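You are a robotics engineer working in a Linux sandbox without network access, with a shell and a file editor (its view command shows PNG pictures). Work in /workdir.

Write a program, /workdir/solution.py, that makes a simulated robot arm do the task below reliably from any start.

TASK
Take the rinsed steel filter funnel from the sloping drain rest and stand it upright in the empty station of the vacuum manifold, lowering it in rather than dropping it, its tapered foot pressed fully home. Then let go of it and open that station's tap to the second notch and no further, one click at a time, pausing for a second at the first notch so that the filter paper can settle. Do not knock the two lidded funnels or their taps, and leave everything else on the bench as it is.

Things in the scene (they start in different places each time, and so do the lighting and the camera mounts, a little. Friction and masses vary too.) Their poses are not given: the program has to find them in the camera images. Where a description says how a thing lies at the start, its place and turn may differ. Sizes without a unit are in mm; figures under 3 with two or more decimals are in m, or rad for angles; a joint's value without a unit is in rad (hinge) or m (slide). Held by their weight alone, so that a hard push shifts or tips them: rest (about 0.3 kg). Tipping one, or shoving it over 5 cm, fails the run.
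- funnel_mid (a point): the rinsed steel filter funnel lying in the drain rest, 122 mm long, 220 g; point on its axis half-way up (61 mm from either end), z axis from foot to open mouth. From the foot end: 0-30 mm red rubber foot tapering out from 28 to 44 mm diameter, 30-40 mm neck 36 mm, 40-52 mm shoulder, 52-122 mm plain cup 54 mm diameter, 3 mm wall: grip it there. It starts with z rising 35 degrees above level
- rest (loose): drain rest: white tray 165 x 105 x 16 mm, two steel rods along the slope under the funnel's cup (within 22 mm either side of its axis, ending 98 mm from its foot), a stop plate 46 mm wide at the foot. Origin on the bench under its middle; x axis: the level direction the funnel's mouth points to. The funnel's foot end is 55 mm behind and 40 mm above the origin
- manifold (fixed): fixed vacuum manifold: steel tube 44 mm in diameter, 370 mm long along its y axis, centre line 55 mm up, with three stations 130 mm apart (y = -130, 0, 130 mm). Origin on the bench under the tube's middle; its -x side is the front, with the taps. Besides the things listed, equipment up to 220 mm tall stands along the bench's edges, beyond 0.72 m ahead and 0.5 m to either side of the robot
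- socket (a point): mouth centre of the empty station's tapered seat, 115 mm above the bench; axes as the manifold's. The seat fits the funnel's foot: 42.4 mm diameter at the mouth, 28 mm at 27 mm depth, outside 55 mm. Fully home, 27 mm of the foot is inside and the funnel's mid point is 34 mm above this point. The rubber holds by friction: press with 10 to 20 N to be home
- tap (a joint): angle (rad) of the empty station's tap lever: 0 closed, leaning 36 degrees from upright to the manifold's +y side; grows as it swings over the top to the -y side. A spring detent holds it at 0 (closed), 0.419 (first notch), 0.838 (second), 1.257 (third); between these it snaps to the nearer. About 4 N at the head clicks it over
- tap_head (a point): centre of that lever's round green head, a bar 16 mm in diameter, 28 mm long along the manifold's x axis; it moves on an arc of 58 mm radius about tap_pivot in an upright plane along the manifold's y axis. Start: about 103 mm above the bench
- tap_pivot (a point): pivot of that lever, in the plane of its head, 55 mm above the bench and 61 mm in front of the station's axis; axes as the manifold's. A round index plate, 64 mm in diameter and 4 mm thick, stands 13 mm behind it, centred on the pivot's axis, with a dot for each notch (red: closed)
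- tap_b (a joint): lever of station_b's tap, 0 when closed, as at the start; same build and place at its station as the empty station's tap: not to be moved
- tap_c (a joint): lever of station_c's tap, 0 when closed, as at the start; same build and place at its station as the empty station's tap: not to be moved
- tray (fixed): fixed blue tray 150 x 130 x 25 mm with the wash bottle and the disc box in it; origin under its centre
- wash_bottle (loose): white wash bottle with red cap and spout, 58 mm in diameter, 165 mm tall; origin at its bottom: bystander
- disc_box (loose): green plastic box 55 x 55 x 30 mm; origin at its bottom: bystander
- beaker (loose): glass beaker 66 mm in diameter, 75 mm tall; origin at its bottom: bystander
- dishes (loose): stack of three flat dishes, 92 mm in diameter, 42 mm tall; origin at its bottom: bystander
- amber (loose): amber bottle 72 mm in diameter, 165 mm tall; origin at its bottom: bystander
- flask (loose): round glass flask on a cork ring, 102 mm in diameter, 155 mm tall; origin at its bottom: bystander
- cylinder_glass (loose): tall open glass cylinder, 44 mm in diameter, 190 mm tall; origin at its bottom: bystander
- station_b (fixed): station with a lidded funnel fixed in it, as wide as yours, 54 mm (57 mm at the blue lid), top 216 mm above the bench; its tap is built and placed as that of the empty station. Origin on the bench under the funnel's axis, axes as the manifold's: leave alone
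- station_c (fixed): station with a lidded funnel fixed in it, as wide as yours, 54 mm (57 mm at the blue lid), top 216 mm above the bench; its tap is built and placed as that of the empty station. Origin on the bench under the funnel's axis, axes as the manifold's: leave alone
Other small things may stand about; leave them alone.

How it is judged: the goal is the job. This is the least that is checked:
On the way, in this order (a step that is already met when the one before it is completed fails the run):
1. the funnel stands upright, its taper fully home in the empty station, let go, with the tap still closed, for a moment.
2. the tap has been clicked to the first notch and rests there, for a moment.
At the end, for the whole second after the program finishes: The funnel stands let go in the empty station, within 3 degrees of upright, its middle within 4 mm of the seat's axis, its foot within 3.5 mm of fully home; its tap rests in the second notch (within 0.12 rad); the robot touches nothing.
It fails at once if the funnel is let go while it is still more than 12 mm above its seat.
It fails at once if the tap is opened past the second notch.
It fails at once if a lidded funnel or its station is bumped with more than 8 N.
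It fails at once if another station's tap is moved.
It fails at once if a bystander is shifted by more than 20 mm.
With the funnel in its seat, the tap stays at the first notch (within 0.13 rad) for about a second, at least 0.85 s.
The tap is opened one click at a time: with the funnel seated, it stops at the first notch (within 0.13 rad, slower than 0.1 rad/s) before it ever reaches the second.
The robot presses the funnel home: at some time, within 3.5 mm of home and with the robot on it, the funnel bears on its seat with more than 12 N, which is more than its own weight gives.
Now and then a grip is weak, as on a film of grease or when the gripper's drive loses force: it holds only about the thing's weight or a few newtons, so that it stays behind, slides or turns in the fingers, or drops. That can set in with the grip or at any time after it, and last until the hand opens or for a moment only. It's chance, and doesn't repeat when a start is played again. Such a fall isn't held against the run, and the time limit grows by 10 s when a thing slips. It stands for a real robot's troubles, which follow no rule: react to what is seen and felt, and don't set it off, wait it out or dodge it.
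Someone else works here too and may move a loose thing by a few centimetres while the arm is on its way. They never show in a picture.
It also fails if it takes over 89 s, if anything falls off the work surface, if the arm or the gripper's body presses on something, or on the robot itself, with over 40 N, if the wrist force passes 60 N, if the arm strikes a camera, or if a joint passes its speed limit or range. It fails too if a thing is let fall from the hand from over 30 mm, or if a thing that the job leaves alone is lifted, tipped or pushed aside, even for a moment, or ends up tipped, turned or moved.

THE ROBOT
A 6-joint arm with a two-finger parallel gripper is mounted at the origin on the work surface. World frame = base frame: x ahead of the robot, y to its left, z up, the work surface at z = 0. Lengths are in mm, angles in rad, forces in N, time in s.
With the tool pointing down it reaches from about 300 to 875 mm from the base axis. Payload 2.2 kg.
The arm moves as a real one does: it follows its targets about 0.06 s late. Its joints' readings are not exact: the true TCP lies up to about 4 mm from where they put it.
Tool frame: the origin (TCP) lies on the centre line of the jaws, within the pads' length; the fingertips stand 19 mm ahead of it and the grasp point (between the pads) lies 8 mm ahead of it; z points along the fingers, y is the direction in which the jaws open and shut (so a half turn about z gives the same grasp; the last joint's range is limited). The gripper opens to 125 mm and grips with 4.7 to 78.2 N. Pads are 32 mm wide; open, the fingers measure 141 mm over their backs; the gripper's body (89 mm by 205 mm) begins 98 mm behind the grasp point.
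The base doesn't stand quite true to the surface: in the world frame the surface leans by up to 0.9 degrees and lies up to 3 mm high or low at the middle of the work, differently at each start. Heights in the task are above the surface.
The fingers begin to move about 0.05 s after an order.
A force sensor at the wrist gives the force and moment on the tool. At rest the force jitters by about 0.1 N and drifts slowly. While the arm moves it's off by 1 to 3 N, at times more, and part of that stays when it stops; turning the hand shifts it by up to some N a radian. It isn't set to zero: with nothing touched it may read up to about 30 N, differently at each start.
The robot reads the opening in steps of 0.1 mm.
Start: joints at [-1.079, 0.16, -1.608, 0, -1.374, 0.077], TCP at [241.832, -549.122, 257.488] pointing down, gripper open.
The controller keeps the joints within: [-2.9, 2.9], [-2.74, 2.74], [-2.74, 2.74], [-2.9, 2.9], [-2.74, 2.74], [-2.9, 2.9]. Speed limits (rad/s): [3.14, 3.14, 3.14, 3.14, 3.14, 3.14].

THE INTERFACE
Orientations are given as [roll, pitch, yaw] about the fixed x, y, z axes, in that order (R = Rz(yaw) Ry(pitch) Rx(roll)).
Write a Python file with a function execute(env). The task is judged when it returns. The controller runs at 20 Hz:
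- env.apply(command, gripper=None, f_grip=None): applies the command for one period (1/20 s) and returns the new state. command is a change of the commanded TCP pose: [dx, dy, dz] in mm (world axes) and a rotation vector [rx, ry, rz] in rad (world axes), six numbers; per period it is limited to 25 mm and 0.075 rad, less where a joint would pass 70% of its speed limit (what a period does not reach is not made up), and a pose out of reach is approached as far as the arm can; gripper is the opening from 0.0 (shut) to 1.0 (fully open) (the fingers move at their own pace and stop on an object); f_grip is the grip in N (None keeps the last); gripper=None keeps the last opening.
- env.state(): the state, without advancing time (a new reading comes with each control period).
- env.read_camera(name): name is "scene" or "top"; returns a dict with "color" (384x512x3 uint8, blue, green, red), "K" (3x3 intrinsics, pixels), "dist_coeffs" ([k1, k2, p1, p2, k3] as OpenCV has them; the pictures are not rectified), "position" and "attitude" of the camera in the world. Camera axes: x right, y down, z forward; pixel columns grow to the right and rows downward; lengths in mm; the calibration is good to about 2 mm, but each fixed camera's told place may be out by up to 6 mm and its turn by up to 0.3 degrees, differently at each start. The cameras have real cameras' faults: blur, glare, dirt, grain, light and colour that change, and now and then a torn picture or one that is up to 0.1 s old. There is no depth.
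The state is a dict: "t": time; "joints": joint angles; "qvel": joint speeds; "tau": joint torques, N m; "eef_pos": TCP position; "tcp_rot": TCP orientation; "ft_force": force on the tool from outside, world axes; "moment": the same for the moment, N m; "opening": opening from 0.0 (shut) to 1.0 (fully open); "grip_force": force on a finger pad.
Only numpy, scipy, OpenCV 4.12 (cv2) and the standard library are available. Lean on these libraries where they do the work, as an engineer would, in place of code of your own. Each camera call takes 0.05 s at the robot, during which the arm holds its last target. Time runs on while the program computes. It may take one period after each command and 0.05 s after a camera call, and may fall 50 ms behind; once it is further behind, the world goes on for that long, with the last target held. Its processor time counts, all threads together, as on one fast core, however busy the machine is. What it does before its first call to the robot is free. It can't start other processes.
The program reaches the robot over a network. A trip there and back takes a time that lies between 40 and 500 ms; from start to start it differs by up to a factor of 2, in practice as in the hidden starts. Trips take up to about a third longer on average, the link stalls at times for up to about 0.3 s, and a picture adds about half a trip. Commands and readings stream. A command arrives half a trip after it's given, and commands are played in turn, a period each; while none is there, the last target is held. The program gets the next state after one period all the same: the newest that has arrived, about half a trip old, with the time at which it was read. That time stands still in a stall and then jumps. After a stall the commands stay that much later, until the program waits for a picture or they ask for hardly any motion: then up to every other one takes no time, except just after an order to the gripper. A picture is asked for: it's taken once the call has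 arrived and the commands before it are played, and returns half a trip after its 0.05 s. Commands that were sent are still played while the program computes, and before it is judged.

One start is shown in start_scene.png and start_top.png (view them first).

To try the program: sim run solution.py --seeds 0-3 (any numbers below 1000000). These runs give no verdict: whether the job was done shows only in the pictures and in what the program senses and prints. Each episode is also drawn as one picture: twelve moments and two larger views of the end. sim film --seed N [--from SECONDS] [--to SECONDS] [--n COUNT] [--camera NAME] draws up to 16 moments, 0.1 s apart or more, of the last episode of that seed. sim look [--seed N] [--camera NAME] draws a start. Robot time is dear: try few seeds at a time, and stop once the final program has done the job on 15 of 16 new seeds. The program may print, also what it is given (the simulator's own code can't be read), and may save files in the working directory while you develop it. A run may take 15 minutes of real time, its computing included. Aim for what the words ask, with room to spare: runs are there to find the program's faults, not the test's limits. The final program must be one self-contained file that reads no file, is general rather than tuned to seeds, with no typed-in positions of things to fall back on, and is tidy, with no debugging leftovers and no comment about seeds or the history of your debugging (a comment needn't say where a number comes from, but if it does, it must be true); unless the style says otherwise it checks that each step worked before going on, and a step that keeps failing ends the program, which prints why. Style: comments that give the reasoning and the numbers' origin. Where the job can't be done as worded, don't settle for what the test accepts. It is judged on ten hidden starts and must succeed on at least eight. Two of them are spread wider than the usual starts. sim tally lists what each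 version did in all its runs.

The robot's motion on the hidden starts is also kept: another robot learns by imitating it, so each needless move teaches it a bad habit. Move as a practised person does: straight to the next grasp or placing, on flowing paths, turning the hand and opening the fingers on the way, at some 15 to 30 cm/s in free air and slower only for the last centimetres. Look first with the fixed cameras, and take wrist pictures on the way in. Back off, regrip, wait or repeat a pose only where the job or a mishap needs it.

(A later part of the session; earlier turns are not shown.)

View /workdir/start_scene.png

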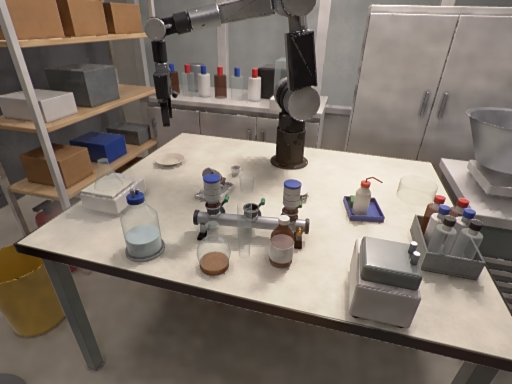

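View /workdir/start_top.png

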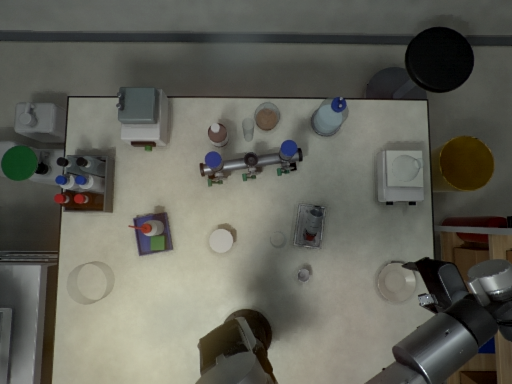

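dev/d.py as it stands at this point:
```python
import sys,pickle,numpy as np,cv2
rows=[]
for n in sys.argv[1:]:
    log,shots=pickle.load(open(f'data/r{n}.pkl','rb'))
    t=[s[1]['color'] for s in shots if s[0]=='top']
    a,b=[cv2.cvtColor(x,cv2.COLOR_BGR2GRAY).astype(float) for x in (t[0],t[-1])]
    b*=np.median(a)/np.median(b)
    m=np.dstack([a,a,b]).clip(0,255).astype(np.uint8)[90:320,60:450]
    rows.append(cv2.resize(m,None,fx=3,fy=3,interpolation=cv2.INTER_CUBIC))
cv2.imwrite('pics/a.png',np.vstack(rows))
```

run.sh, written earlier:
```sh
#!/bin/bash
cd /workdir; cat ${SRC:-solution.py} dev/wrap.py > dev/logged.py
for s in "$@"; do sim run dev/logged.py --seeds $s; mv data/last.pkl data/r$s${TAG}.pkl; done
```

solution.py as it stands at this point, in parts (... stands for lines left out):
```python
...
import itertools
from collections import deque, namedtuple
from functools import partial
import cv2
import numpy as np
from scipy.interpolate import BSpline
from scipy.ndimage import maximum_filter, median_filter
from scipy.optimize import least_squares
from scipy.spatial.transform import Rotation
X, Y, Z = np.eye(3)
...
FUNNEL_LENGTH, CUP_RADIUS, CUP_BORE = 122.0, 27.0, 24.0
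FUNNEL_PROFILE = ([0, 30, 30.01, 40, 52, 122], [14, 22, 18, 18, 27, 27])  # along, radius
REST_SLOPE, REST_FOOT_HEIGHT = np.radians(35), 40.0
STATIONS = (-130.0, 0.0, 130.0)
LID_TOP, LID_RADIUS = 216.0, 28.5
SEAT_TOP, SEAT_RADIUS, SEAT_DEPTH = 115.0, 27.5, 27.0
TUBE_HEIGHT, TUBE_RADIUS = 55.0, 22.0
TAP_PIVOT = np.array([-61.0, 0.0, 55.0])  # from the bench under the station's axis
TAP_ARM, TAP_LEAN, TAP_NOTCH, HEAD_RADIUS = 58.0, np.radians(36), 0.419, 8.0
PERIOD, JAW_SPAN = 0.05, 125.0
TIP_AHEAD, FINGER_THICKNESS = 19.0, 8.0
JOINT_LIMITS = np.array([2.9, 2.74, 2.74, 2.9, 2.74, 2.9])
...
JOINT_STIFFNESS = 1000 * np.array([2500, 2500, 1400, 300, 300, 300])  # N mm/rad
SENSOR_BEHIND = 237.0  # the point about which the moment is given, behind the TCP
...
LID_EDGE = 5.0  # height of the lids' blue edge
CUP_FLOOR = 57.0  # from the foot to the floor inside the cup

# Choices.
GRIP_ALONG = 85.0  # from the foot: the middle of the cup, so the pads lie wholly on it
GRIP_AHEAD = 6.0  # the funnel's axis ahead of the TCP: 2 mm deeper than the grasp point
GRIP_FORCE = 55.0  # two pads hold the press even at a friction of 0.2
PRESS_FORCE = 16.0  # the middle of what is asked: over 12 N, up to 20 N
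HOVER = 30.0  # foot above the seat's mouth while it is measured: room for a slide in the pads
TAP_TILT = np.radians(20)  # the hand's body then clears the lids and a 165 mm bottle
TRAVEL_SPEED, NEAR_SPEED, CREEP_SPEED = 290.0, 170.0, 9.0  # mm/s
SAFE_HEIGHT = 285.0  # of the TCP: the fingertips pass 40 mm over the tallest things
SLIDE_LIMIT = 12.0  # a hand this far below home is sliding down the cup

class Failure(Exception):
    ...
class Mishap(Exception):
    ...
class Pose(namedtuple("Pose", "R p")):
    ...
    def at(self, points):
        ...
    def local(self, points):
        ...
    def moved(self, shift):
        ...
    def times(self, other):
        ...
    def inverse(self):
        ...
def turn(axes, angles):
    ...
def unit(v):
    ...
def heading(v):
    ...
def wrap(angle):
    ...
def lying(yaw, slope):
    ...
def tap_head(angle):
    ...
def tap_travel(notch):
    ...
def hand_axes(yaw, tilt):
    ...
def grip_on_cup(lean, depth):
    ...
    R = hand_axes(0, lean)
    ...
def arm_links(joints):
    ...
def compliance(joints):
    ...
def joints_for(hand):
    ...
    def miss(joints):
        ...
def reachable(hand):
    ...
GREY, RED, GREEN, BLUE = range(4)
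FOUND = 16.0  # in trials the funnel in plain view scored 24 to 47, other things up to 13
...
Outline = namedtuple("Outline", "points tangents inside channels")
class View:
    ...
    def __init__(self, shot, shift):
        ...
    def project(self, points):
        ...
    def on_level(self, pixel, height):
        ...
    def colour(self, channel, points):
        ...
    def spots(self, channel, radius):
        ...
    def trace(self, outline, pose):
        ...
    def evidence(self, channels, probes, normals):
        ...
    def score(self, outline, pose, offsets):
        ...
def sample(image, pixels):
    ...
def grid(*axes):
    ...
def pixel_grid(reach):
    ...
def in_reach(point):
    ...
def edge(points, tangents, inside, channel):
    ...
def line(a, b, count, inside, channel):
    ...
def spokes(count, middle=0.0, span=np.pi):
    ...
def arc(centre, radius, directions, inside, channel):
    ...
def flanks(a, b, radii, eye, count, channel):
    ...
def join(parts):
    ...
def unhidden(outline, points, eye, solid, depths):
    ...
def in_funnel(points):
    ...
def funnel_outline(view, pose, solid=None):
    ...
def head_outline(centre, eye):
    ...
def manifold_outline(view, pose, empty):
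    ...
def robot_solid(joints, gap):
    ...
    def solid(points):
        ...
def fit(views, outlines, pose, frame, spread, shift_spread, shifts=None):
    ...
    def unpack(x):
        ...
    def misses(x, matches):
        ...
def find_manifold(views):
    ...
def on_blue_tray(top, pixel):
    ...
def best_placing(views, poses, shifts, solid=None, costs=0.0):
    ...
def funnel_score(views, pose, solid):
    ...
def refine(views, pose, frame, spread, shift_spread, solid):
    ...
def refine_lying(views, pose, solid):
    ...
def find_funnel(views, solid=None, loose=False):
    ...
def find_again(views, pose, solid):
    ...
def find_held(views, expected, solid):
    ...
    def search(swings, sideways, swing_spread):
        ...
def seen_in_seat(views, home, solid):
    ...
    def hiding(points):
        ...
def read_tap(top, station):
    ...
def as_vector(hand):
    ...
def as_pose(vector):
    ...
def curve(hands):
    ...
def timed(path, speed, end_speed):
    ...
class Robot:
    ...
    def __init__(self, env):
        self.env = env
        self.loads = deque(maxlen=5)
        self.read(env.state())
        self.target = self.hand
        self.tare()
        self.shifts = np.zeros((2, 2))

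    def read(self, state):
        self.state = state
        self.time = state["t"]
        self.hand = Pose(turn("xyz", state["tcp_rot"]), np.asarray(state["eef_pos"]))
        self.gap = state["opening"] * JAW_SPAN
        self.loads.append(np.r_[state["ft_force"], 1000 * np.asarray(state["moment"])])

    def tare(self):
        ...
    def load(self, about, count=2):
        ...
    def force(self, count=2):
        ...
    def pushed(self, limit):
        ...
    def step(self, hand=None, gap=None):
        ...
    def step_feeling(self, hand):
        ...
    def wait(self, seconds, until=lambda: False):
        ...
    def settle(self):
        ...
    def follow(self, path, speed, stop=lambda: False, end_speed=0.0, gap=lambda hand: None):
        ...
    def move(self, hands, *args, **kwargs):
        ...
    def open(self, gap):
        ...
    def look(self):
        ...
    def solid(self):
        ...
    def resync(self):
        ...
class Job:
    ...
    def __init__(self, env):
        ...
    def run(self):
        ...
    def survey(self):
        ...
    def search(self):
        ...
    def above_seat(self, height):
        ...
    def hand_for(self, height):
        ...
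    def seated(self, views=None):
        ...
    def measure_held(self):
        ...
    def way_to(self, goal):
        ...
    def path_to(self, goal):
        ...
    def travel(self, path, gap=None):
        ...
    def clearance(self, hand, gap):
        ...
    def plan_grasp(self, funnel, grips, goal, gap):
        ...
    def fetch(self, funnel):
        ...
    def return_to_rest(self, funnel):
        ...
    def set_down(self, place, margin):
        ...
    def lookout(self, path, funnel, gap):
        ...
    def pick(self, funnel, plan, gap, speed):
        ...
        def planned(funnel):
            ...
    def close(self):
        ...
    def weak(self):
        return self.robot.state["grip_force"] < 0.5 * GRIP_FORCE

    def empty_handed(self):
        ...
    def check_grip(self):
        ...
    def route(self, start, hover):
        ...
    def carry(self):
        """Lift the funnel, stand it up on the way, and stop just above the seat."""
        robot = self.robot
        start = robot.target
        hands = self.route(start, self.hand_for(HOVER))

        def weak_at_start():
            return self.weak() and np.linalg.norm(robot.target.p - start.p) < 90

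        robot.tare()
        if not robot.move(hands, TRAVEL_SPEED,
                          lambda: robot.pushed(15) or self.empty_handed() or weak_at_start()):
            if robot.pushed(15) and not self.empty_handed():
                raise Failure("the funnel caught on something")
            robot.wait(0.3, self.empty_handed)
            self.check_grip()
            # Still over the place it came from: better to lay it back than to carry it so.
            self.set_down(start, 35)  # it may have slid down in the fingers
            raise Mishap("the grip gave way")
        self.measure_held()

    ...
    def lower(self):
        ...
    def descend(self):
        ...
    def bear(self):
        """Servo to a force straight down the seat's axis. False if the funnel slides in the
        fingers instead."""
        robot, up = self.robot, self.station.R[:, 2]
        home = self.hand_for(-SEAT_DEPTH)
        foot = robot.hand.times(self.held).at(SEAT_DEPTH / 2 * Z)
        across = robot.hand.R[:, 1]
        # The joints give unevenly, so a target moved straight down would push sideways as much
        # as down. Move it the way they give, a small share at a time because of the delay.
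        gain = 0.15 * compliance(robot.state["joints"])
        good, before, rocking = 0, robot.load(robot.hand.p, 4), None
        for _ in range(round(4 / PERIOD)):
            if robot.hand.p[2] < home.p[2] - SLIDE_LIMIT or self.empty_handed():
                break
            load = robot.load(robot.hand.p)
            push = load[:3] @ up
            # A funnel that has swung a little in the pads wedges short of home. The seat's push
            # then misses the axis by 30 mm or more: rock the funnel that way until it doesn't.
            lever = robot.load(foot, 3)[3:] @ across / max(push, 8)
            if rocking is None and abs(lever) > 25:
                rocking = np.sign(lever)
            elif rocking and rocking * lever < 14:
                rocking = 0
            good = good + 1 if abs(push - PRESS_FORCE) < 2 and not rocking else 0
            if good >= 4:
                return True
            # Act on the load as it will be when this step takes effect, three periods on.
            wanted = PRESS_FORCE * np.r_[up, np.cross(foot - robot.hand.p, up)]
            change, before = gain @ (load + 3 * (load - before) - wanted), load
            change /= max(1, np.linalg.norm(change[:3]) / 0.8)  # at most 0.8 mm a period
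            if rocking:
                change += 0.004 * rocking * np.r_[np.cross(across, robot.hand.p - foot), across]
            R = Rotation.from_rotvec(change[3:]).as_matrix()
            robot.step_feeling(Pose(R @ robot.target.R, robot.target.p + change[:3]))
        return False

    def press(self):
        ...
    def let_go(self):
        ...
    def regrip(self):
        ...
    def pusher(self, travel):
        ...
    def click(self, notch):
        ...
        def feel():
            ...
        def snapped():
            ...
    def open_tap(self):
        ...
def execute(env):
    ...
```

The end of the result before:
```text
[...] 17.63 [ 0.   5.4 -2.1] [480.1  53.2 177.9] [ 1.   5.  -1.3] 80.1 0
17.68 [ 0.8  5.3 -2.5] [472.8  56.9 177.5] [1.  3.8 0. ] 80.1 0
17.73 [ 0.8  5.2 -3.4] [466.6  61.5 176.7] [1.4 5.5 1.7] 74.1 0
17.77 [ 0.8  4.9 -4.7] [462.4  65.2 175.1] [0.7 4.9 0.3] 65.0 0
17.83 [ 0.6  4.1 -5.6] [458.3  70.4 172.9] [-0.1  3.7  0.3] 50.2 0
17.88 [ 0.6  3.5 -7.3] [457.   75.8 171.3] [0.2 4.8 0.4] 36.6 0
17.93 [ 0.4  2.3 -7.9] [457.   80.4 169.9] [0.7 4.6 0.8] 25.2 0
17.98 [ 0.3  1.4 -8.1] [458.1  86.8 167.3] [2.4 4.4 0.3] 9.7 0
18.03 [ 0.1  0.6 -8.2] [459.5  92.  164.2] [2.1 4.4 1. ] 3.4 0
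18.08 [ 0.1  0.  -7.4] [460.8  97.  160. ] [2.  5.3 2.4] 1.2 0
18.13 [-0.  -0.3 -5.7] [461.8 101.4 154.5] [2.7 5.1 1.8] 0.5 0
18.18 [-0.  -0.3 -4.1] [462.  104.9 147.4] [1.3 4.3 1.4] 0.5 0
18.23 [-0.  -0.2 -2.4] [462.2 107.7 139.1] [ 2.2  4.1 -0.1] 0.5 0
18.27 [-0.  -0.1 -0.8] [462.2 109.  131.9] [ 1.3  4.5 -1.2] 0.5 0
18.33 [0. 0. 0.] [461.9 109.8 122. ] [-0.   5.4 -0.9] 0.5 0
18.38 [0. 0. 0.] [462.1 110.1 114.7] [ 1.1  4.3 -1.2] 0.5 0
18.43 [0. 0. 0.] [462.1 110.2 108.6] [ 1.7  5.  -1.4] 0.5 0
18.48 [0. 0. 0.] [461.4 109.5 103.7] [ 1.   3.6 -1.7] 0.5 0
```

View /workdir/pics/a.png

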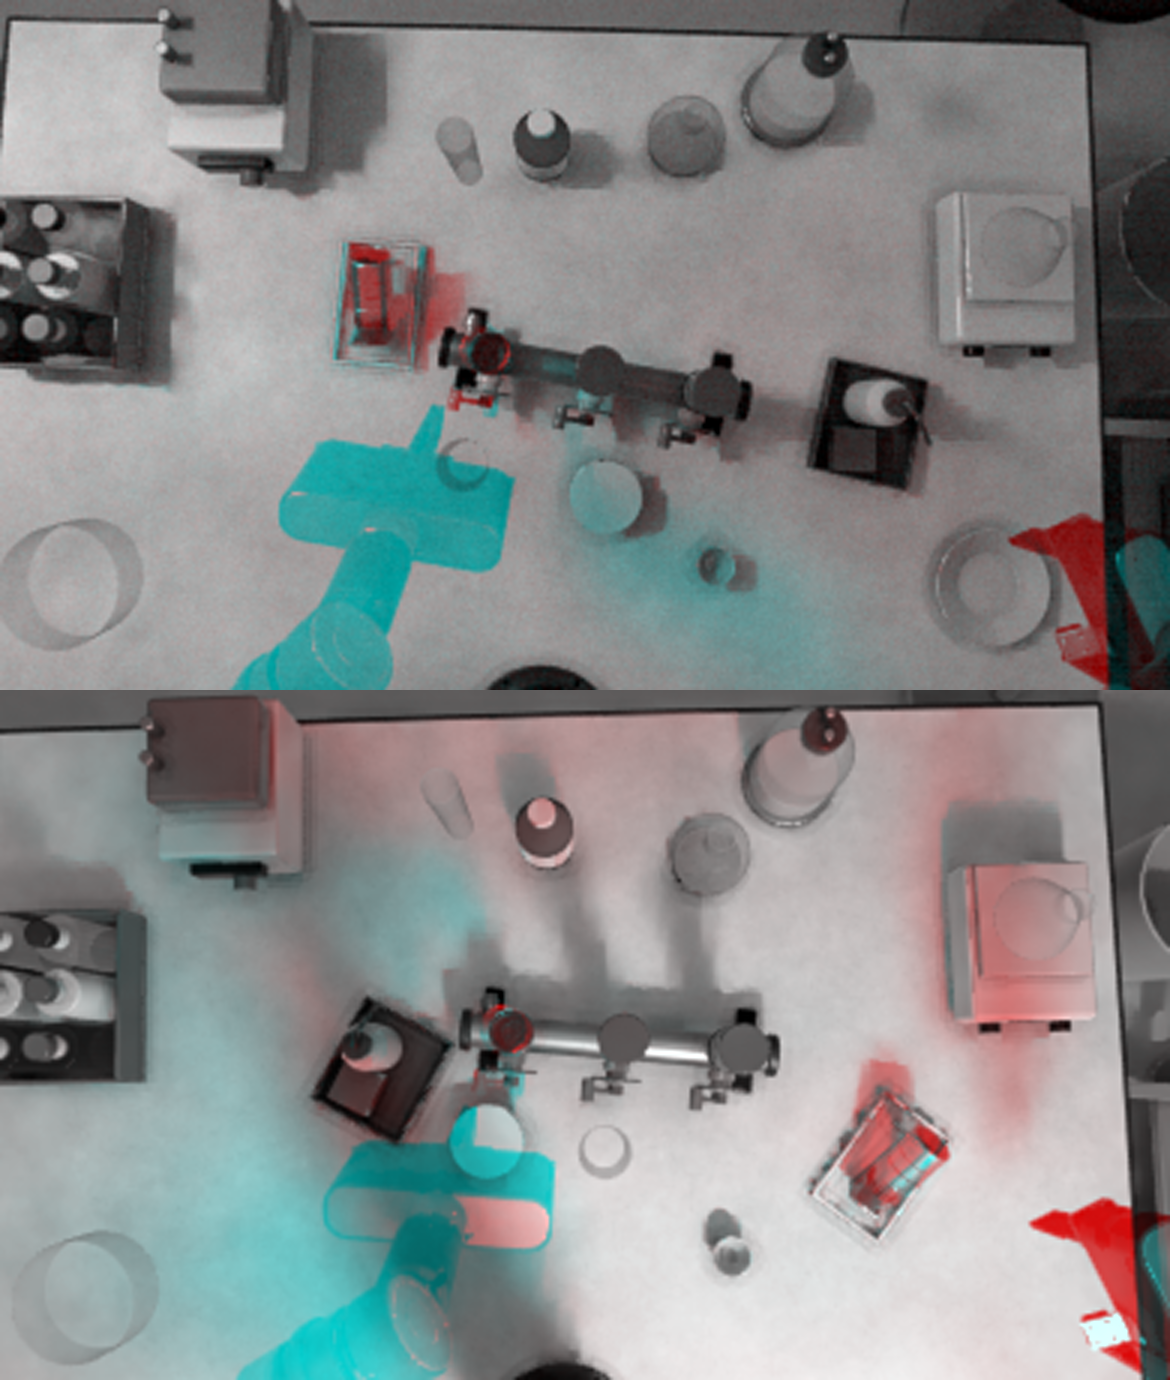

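```bash
cd /workdir && python3 - <<'E'
s=open('solution.py').read()
def r(a,b):
    global s
    assert s.count(a)==1,a
    s=s.replace(a,b)
r('''        start = robot.target
        hands = self.route(start, self.hand_for(HOVER))

        def weak_at_start():
            return self.weak() and np.linalg.norm(robot.target.p - start.p) < 90

        robot.tare()
        if not robot.move(hands, TRAVEL_SPEED,
                          lambda: robot.pushed(15) or self.empty_handed() or weak_at_start()):
            if robot.pushed(15) and not self.empty_handed():
                raise Failure("the funnel caught on something")
            robot.wait(0.3, self.empty_handed)
            self.check_grip()
            # Still over the place it came from: better to lay it back than to carry it so.
            self.set_down(start, 35)  # it may have slid down in the fingers
            raise Mishap("the grip gave way")
        self.measure_held()
''','''        start = robot.target

        def trouble():
            at_start = np.linalg.norm(robot.target.p - start.p) < 90
            return robot.pushed(15) or self.empty_handed() or (at_start and self.weak())

        robot.tare()
        while not robot.move(self.route(robot.target, self.hand_for(HOVER)), TRAVEL_SPEED, trouble):
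            if robot.pushed(15) and not self.empty_handed():
                raise Failure("the funnel caught on something")
            robot.wait(0.3, self.empty_handed)  # the arm comes to rest
            self.check_grip()
            if self.weak():
                # Still over the place it came from: better to lay it back than to carry it so.
                self.set_down(start, 35)  # it may have slid down in the fingers
                raise Mishap("the grip gave way")
        self.measure_held()
''')
r('''        return self.robot.state["grip_force"] < 0.5 * GRIP_FORCE
''','''        """One low reading doesn't count: a jolt can give that."""
        return max(self.robot.grips) < 0.5 * GRIP_FORCE
''')
r('''        self.loads = deque(maxlen=5)
''','''        self.loads, self.grips = deque(maxlen=5), deque(maxlen=2)
''')
r('''        self.gap = state["opening"] * JAW_SPAN
''','''        self.gap = state["opening"] * JAW_SPAN
        self.grips.append(state["grip_force"])
''')
open('solution.py','w').write(s)
E
awk 'length>100{print FILENAME": "FNR}' solution.py; python3 dev/d.py 12c 10b
```

View /workdir/pics/a.png

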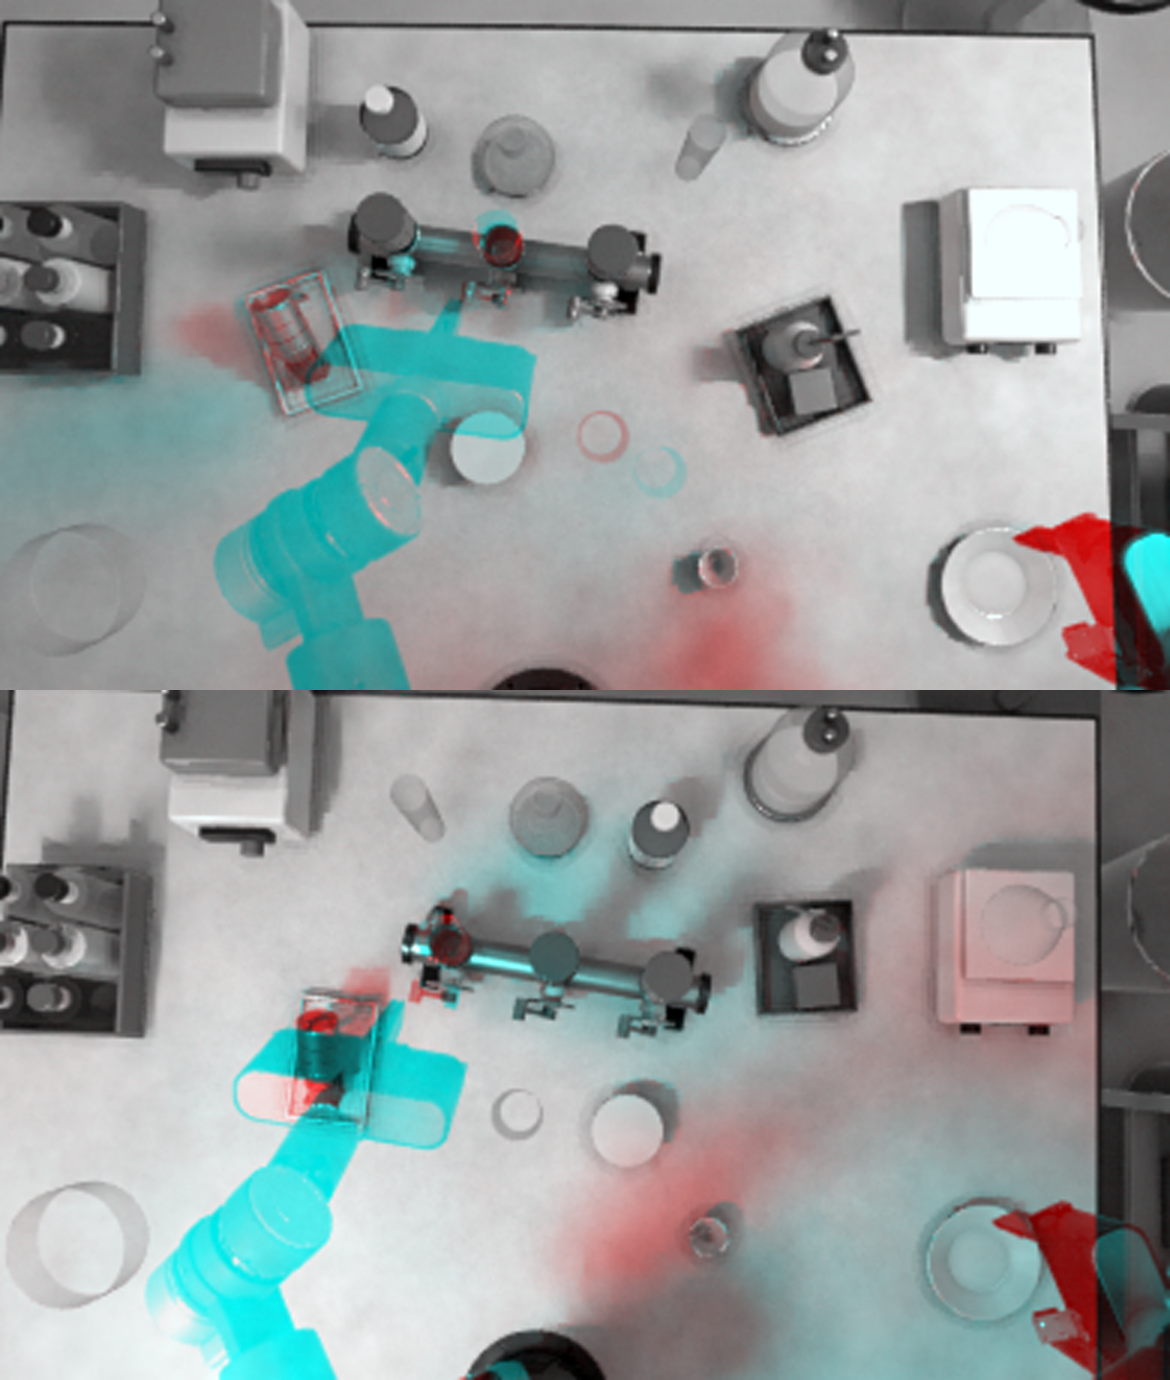

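```bash
cd /workdir && sed -i "s/One low reading doesn't count: a jolt can give that./Two low readings in a row: a shorter dip is over before the arm could stop./" solution.py && dev/run.sh 204 205 206 207 2>&1 | grep -v drawn | grep -v '^1 run'
```

```text
seed 204: ran (17.83 s, 0.42 s of it while the program computed)
  peaks (forces smoothed over 0.04 s; joint_speed as a share of its limit): {'wrist_N': 15.67, 'joint_speed': 0.3}
  printed:
    Done: the funnel is seated and its tap is at the second notch.
seed 205: ran (16.78 s, 0.44 s of it while the program computed)
  peaks (forces smoothed over 0.04 s; joint_speed as a share of its limit): {'wrist_N': 12.18, 'joint_speed': 0.36}
  printed:
    Done: the funnel is seated and its tap is at the second notch.
seed 206: ran (19.13 s, 0.46 s of it while the program computed)
  peaks (forces smoothed over 0.04 s; joint_speed as a share of its limit): {'wrist_N': 13.57, 'joint_speed': 0.31}
  printed:
    Done: the funnel is seated and its tap is at the second notch.
seed 207: ran (16.95 s, 0.39 s of it while the program computed)
  peaks (forces smoothed over 0.04 s; joint_speed as a share of its limit): {'wrist_N': 14.05, 'joint_speed': 0.28}
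  printed:
    Done: the funnel is seated and its tap is at the second notch.
```

```bash
cd /workdir && cat > dev/p.py <<'E'
import sys,pickle,numpy as np
np.set_printoptions(precision=1,suppress=True,linewidth=200)
for n in sys.argv[1:]:
    log,shots=pickle.load(open(f'data/r{n}.pkl','rb'))
    io=[i for i,(c,g,x) in enumerate(log) if g is not None and abs(g*125-80)<.1][-1]
    th=shots[5][2]
    F=np.array([x['ft_force'] for c,g,x in log]);z0=th['ft_force'][2]
    after=F[io+5:io+8].mean(0)
    print(n,'hover->',F[io-22:io+1,2]-z0,'after release',after[2]-z0,'side',(F[io-5]-after)[:2], 'min grip',min(x['grip_force'] for c,g,x in log[:io] if x['t']>shots[3][2]['t']+2.2))
E
python3 dev/p.py 204 205 206 207 203 41 77 97 15 8
```

```text
204 hover-> [ 0.4  0.6  0.5  0.4  0.2  0.5  1.   3.6  6.1  8.6 11.1 12.9 14.1 14.8 15.3 15.7 16.3 16.4 16.5 16.7 16.6 16.1 14.5] after release 2.698361462954474 side [-7.3  0.7] min grip 54.98529372503981
205 hover-> [ 5.6  7.2  9.3 11.  11.9 12.6 12.8 13.3 13.4 13.9 14.  14.3 14.6 14.6 15.1 15.  14.9 15.1 15.  14.9 14.6 13.1 11.7] after release 2.832049847024874 side [-2.1 -0.8] min grip 54.98488234428805
206 hover-> [ 4.2  5.3  6.9  8.7  9.8 10.8 11.9 12.3 12.8 13.2 13.8 13.8 14.3 14.1 14.4 15.1 15.3 15.4 15.9 15.7 16.  15.5 13.6] after release 2.7072245749539907 side [-2.   1.4] min grip 54.99801278154905
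207 hover-> [ 1.7  2.4  3.4  5.5  6.9  8.7 10.2 10.8 11.7 12.5 13.  13.7 14.2 14.8 15.  15.1 15.2 15.4 15.4 15.4 15.  14.4 13.3] after release 2.0244594208624895 side [-2.9  0.3] min grip 0.0
203 hover-> [ 0.3  0.5  1.3  1.8  2.1  2.8  3.5  4.3  4.6  4.2  7.7 10.4 12.3 14.  14.2 13.8 14.4 14.7 14.5 14.9 14.8 14.5 13.2] after release 0.9592548286298177 side [-5.5 -0.5] min grip 0.0
41 hover-> [20.6 20.5 20.5 20.6 20.2 20.3 20.2 20.  20.2 19.9 19.5 19.  18.7 18.4 18.1 18.  17.4 17.6 17.4 17.1 16.9 15.3 14.5] after release 3.522295994486049 side [-1.6  0.8] min grip 54.85805821106055
77 hover-> [ 3.1  3.9  5.6  6.6  8.1  9.5 11.3 11.8 12.4 12.9 13.9 14.5 15.1 15.4 16.  16.6 16.5 16.6 16.7 16.1 14.2 11.8 10. ] after release 2.7619918674506216 side [-2.7 -2.2] min grip 53.92638354096562
97 hover-> [ 2.9  4.   5.1  5.   4.9  5.4  5.8  5.8  6.7  7.9 10.5 11.8 12.8 13.7 14.4 14.9 15.3 15.6 15.4 15.3 15.6 15.8 15.1] after release 2.841461384972924 side [-2.3 -3.4] min grip 54.67556220093684
15 hover-> [10.  10.4 10.6 11.1 11.6 11.8 12.3 12.5 12.8 13.1 13.5 13.7 13.9 13.8 14.2 14.2 14.3 14.3 14.1 14.7 14.4 12.5 10.9] after release 2.1741628458532594 side [-1.  -0.5] min grip 0.0
8 hover-> [12.4 12.5 12.7 13.1 13.5 13.4 13.6 14.  13.9 14.  14.7 15.  15.3 15.6 15.7 15.6 15.5 15.6 15.3 16.2 15.  13.3 11.7] after release 2.261439124660205 side [-0.7  0.2] min grip 54.86977075051982
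```

```bash
cd /workdir && python3 - <<'E'
s=open('solution.py').read()
def r(a,b):
    global s
    assert s.count(a)==1,a
    s=s.replace(a,b)
r("PRESS_FORCE = 16.0  # the middle of what is asked: over 12 N, up to 20 N","PRESS_FORCE = 17.0  # on the seat: the middle of the 10 to 20 N asked for, plus the funnel's weight")
r("abs(push - PRESS_FORCE) < 2 and","abs(push - PRESS_FORCE) < 1.5 and")
open('solution.py','w').write(s)
E
awk 'length>100{print FILENAME": "FNR}' solution.py; sim run solution.py --seeds 208-211
```

```text
seed 208: ran (18.16 s, 0.44 s of it while the program computed)
  peaks (forces smoothed over 0.04 s; joint_speed as a share of its limit): {'wrist_N': 15.05, 'joint_speed': 0.31}
  printed:
    Done: the funnel is seated and its tap is at the second notch.
seed 209: ran (18.75 s, 0.38 s of it while the program computed)
  peaks (forces smoothed over 0.04 s; joint_speed as a share of its limit): {'wrist_N': 15.33, 'joint_speed': 0.26}
  printed:
    Done: the funnel is seated and its tap is at the second notch.
seed 210: ran (18.66 s, 0.46 s of it while the program computed)
  peaks (forces smoothed over 0.04 s; joint_speed as a share of its limit): {'wrist_N': 15.73, 'joint_speed': 0.3}
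  printed:
    Done: the funnel is seated and its tap is at the second notch.
seed 211: ran (18.71 s, 0.44 s of it while the program computed)
  peaks (forces smoothed over 0.04 s; joint_speed as a share of its limit): {'wrist_N': 13.83, 'joint_speed': 0.3}
  printed:
    Done: the funnel is seated and its tap is at the second notch.
seed 208 drawn, picture: /workdir/pics/film_61_208.png
seed 209 drawn, picture: /workdir/pics/film_61_209.png
seed 210 drawn, picture: /workdir/pics/film_61_210.png
seed 211 drawn, picture: /workdir/pics/film_61_211.png
4 run
```

View /workdir/pics/film_61_209.png

```bash
cd /workdir && sim run solution.py --seeds 212-217
```

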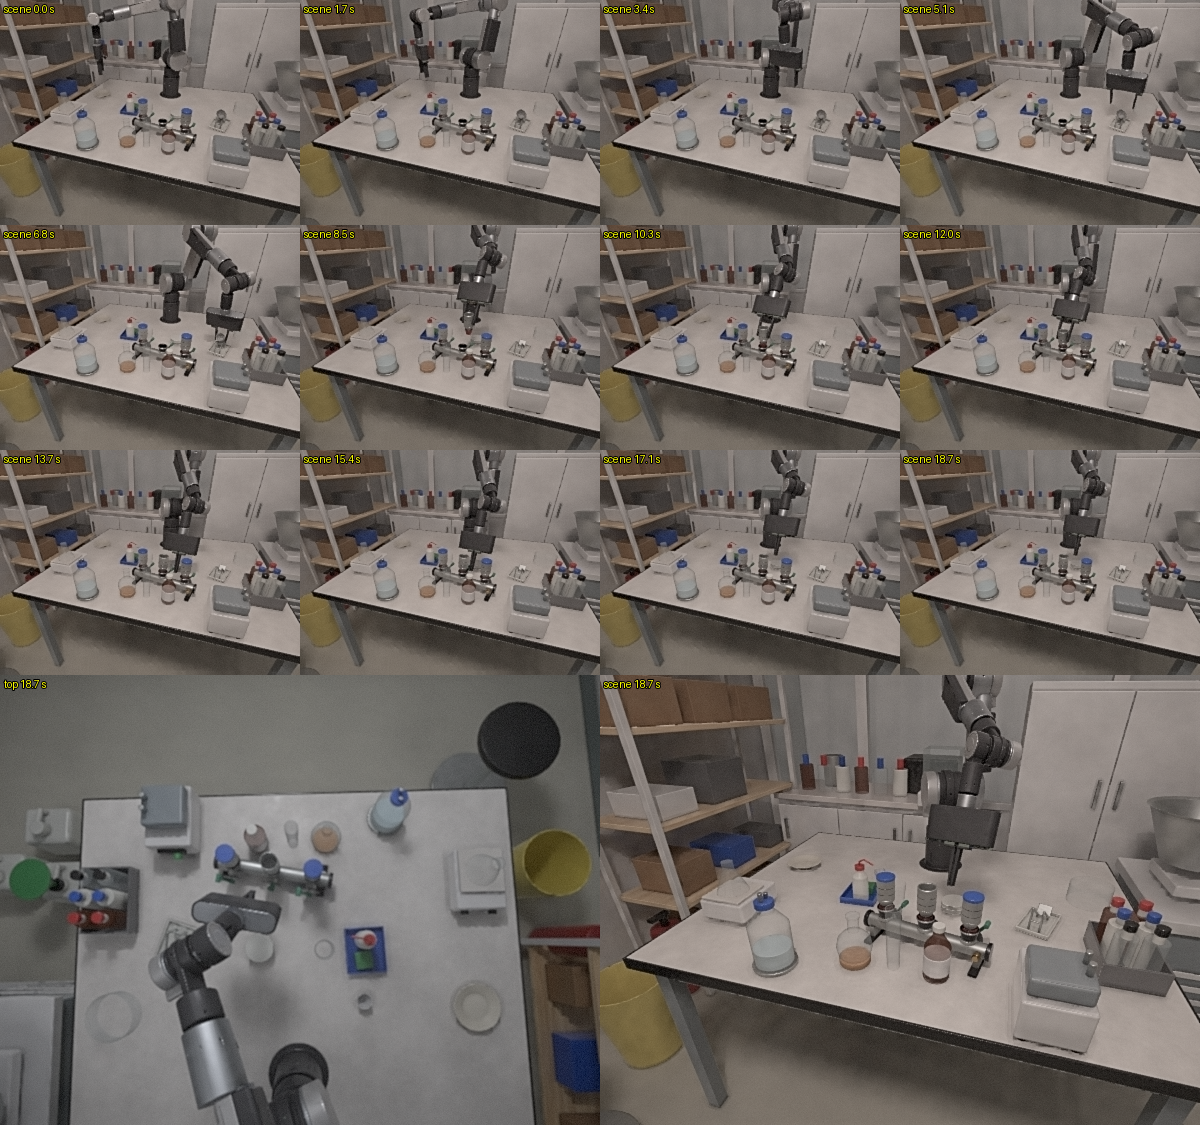

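```text
seed 212: ran (19.66 s, 0.42 s of it while the program computed)
  peaks (forces smoothed over 0.04 s; joint_speed as a share of its limit): {'wrist_N': 14.12, 'joint_speed': 0.26}
  printed:
    Done: the funnel is seated and its tap is at the second notch.
seed 213: ran (17.93 s, 0.49 s of it while the program computed)
  peaks (forces smoothed over 0.04 s; joint_speed as a share of its limit): {'wrist_N': 13.99, 'joint_speed': 0.39}
  printed:
    Done: the funnel is seated and its tap is at the second notch.
seed 214: ran (21.52 s, 0.4 s of it while the program computed)
  peaks (forces smoothed over 0.04 s; joint_speed as a share of its limit): {'wrist_N': 15.72, 'joint_speed': 0.26}
  printed:
    Done: the funnel is seated and its tap is at the second notch.
seed 215: ran (18.98 s, 0.45 s of it while the program computed)
  peaks (forces smoothed over 0.04 s; joint_speed as a share of its limit): {'wrist_N': 13.39, 'joint_speed': 0.25}
  printed:
    Done: the funnel is seated and its tap is at the second notch.
seed 216: ran (18.02 s, 0.4 s of it while the program computed)
  peaks (forces smoothed over 0.04 s; joint_speed as a share of its limit): {'wrist_N': 15.76, 'joint_speed': 0.27}
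  printed:
    Done: the funnel is seated and its tap is at the second notch.
seed 217: ran (18.68 s, 0.41 s of it while the program computed)
  peaks (forces smoothed over 0.04 s; joint_speed as a share of its limit): {'wrist_N': 14.84, 'joint_speed': 0.34}
  printed:
    Done: the funnel is seated and its tap is at the second notch.
seed 212 drawn, picture: /workdir/pics/film_67_212.png
seed 213 drawn, picture: /workdir/pics/film_67_213.png
seed 214 drawn, picture: /workdir/pics/film_67_214.png
seed 215 drawn, picture: /workdir/pics/film_67_215.png
seed 216 drawn, picture: /workdir/pics/film_67_216.png
seed 217 drawn, picture: /workdir/pics/film_67_217.png
6 run
```

```bash
cd /workdir && sim run solution.py --seeds 218-223; sim tally | tail -4
```

```text
seed 218: ran (18.26 s, 0.39 s of it while the program computed)
  peaks (forces smoothed over 0.04 s; joint_speed as a share of its limit): {'wrist_N': 17.0, 'joint_speed': 0.33}
  printed:
    Done: the funnel is seated and its tap is at the second notch.
seed 219: ran (18.83 s, 0.35 s of it while the program computed)
  peaks (forces smoothed over 0.04 s; joint_speed as a share of its limit): {'wrist_N': 13.34, 'joint_speed': 0.27}
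  printed:
    Done: the funnel is seated and its tap is at the second notch.
seed 220: ran (19.94 s, 0.38 s of it while the program computed)
  peaks (forces smoothed over 0.04 s; joint_speed as a share of its limit): {'wrist_N': 14.24, 'joint_speed': 0.56}
  printed:
    Done: the funnel is seated and its tap is at the second notch.
seed 221: ran (17.14 s, 0.35 s of it while the program computed)
  peaks (forces smoothed over 0.04 s; joint_speed as a share of its limit): {'wrist_N': 16.24, 'joint_speed': 0.3}
  printed:
    Done: the funnel is seated and its tap is at the second notch.
seed 222: ran (18.88 s, 0.42 s of it while the program computed)
  peaks (forces smoothed over 0.04 s; joint_speed as a share of its limit): {'wrist_N': 16.92, 'joint_speed': 0.31}
  printed:
    Done: the funnel is seated and its tap is at the second notch.
seed 223: ran (17.2 s, 0.45 s of it while the program computed)
  peaks (forces smoothed over 0.04 s; joint_speed as a share of its limit): {'wrist_N': 16.39, 'joint_speed': 0.32}
  printed:
    Done: the funnel is seated and its tap is at the second notch.
seed 218 drawn, picture: /workdir/pics/film_73_218.png
seed 219 drawn, picture: /workdir/pics/film_73_219.png
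seed 220 drawn, picture: /workdir/pics/film_73_220.png
seed 221 drawn, picture: /workdir/pics/film_73_221.png
seed 222 drawn, picture: /workdir/pics/film_73_222.png
seed 223 drawn, picture: /workdir/pics/film_73_223.png
6 run
version 18, solution.py: 4 runs, on seeds 200-203; peak wrist force 21 N, highest fall 0 mm, largest shift of a thing to be left alone 6 mm
version 19, dev/logged.py: 1 runs, on seeds 203; peak wrist force 15 N, highest fall 0 mm, largest shift of a thing to be left alone 1 mm
version 20, dev/logged.py: 4 runs, on seeds 204-207; peak wrist force 16 N, highest fall 0 mm, largest shift of a thing to be left alone 2 mm
version 21, solution.py as it stands: 16 runs, on seeds 208-223; peak wrist force 17 N, highest fall 0 mm, largest shift of a thing to be left alone 10 mm
```

```bash
cd /workdir && python3 - <<'E'
import cv2,glob,numpy as np
t=[]
for s in range(208,224):
    im=cv2.imread(sorted(glob.glob(f'pics/film_*_{s}.png'))[-1])
    top=im[675:,:600]; sc=im[675:,600:]
    a=cv2.resize(top[150:300,180:420],None,fx=2,fy=2,interpolation=cv2.INTER_CUBIC)
    b=cv2.resize(sc[165:300,205:445],None,fx=2,fy=2,interpolation=cv2.INTER_CUBIC)
    x=np.vstack([a,b]); cv2.putText(x,str(s),(5,22),0,.8,(0,255,255),2); t.append(x)
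for k in (0,1):
    cv2.imwrite(f'pics/end{k}.png',np.vstack([np.hstack(t[8*k:8*k+4]),np.hstack(t[8*k+4:8*k+8])]))
E
grep -nE "seed|DEV|open\(|import" solution.py
```

View /workdir/pics/end0.png

View /workdir/pics/end1.png

```text
14:import itertools
15:from collections import deque, namedtuple
16:from functools import partial
18:import cv2
19:import numpy as np
20:from scipy.interpolate import BSpline
21:from scipy.ndimage import maximum_filter, median_filter
22:from scipy.optimize import least_squares
23:from scipy.spatial.transform import Rotation
685:    def open(self, gap):
758:        robot.open(np.clip(robot.gap, 90, JAW_SPAN))
886:        robot.open(100)
947:            robot.open(75)
1122:        self.robot.open(80)
```

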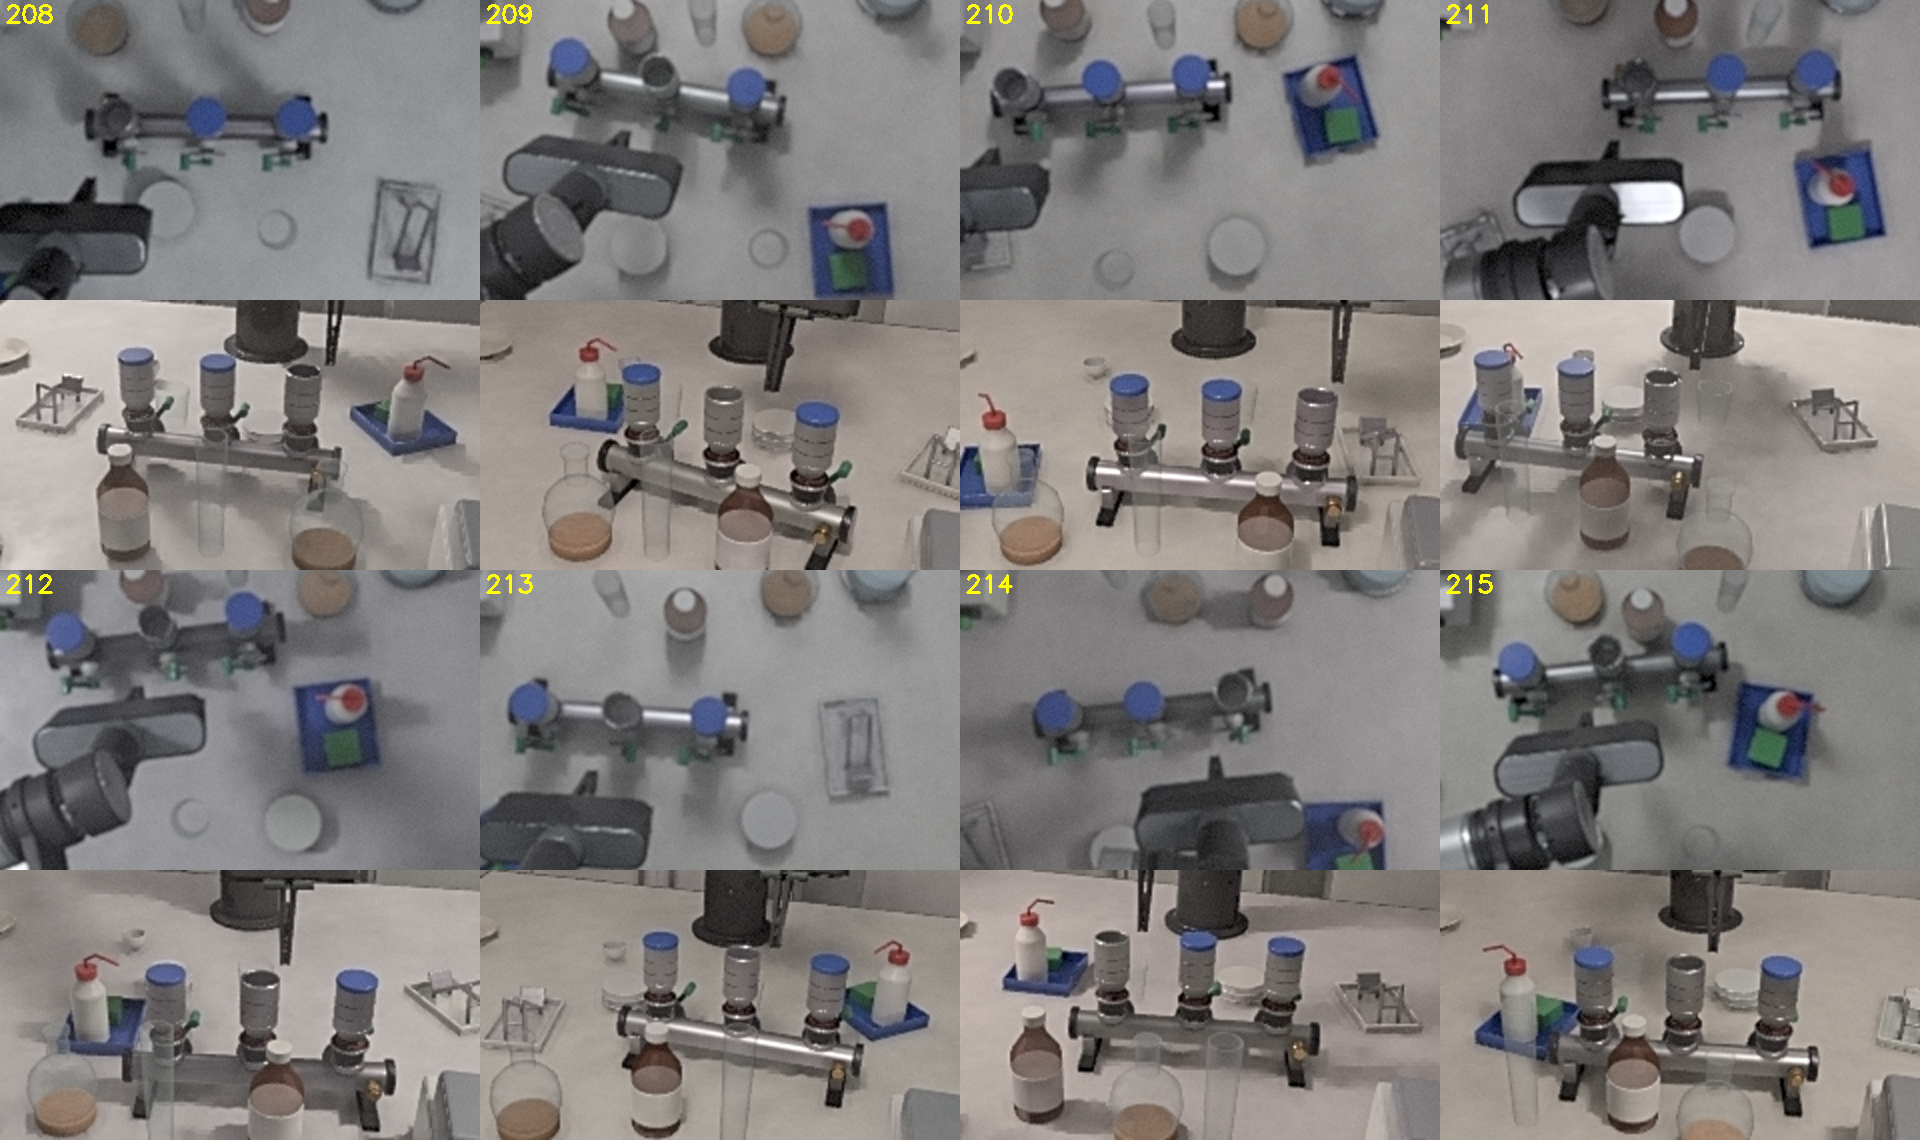

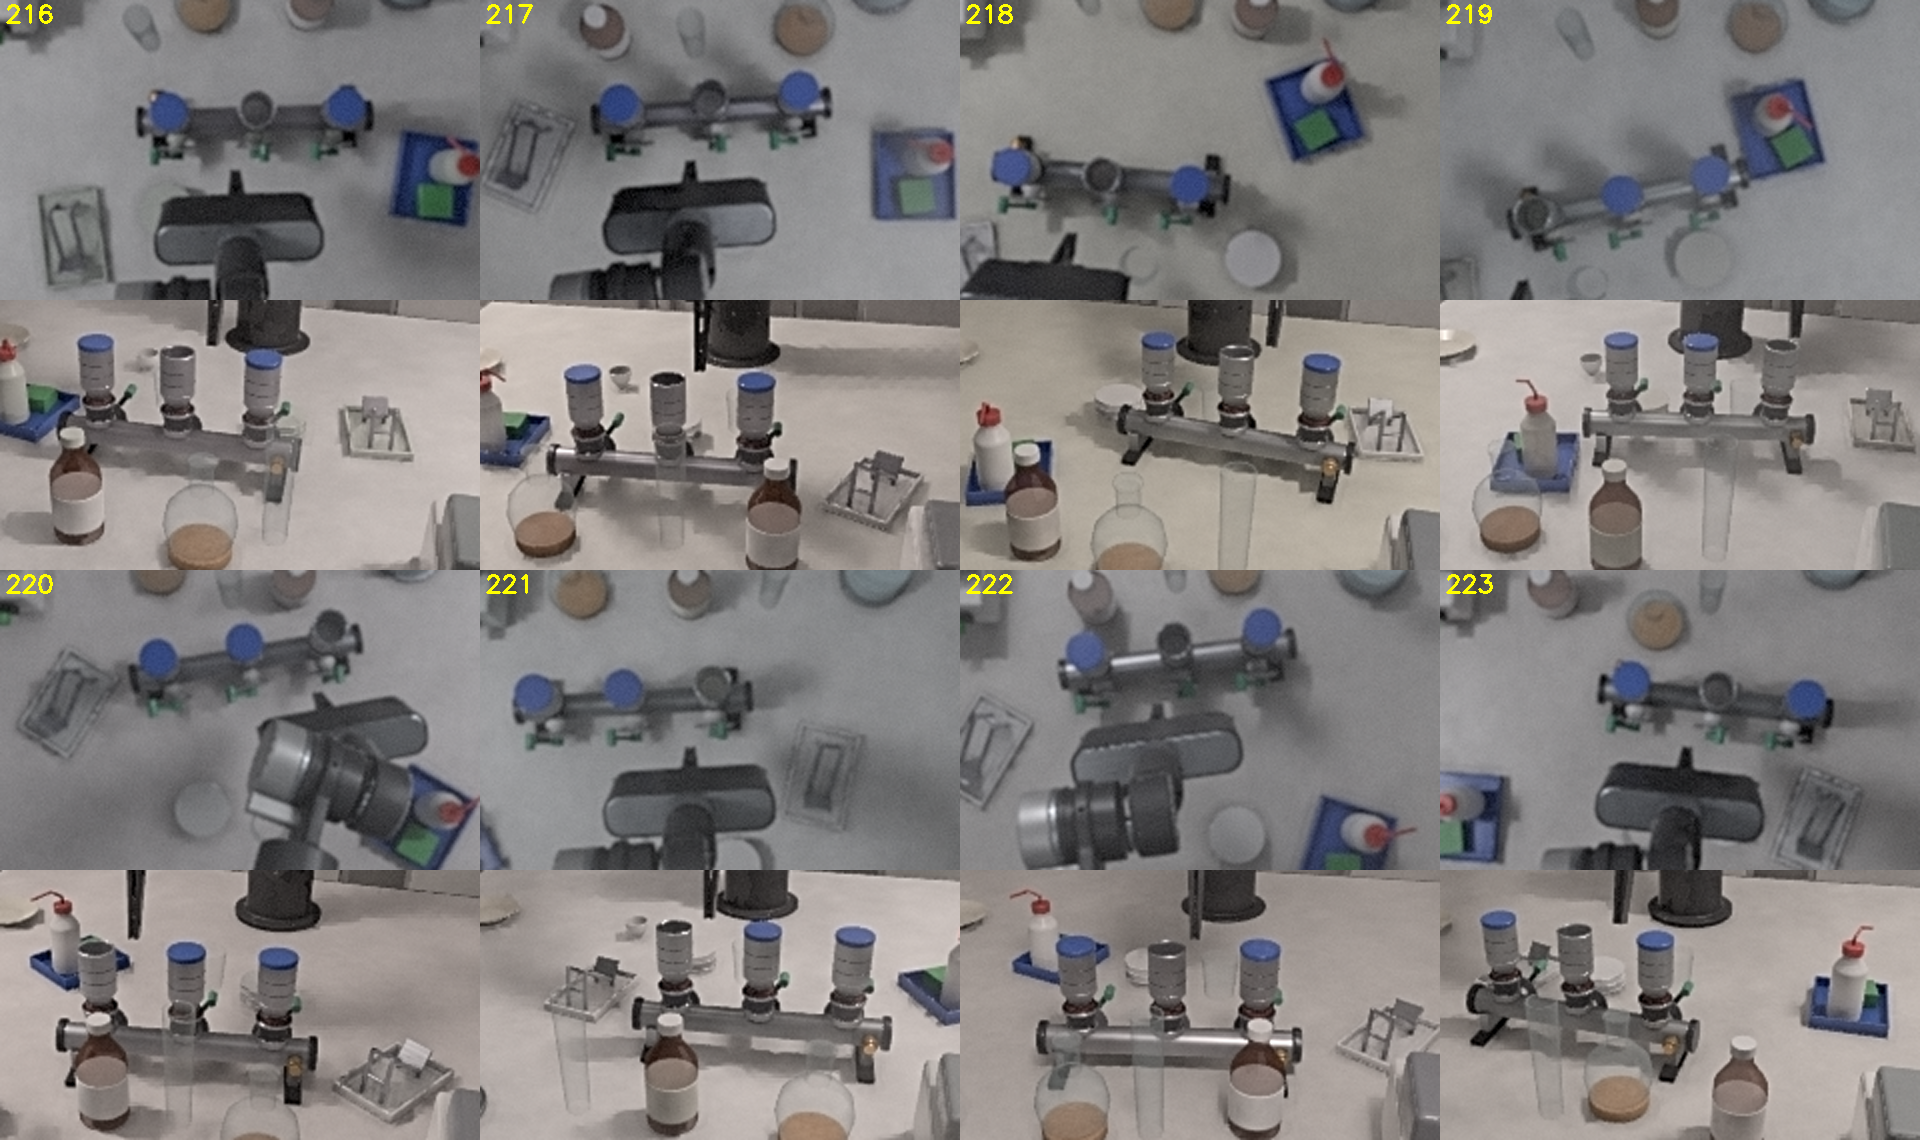

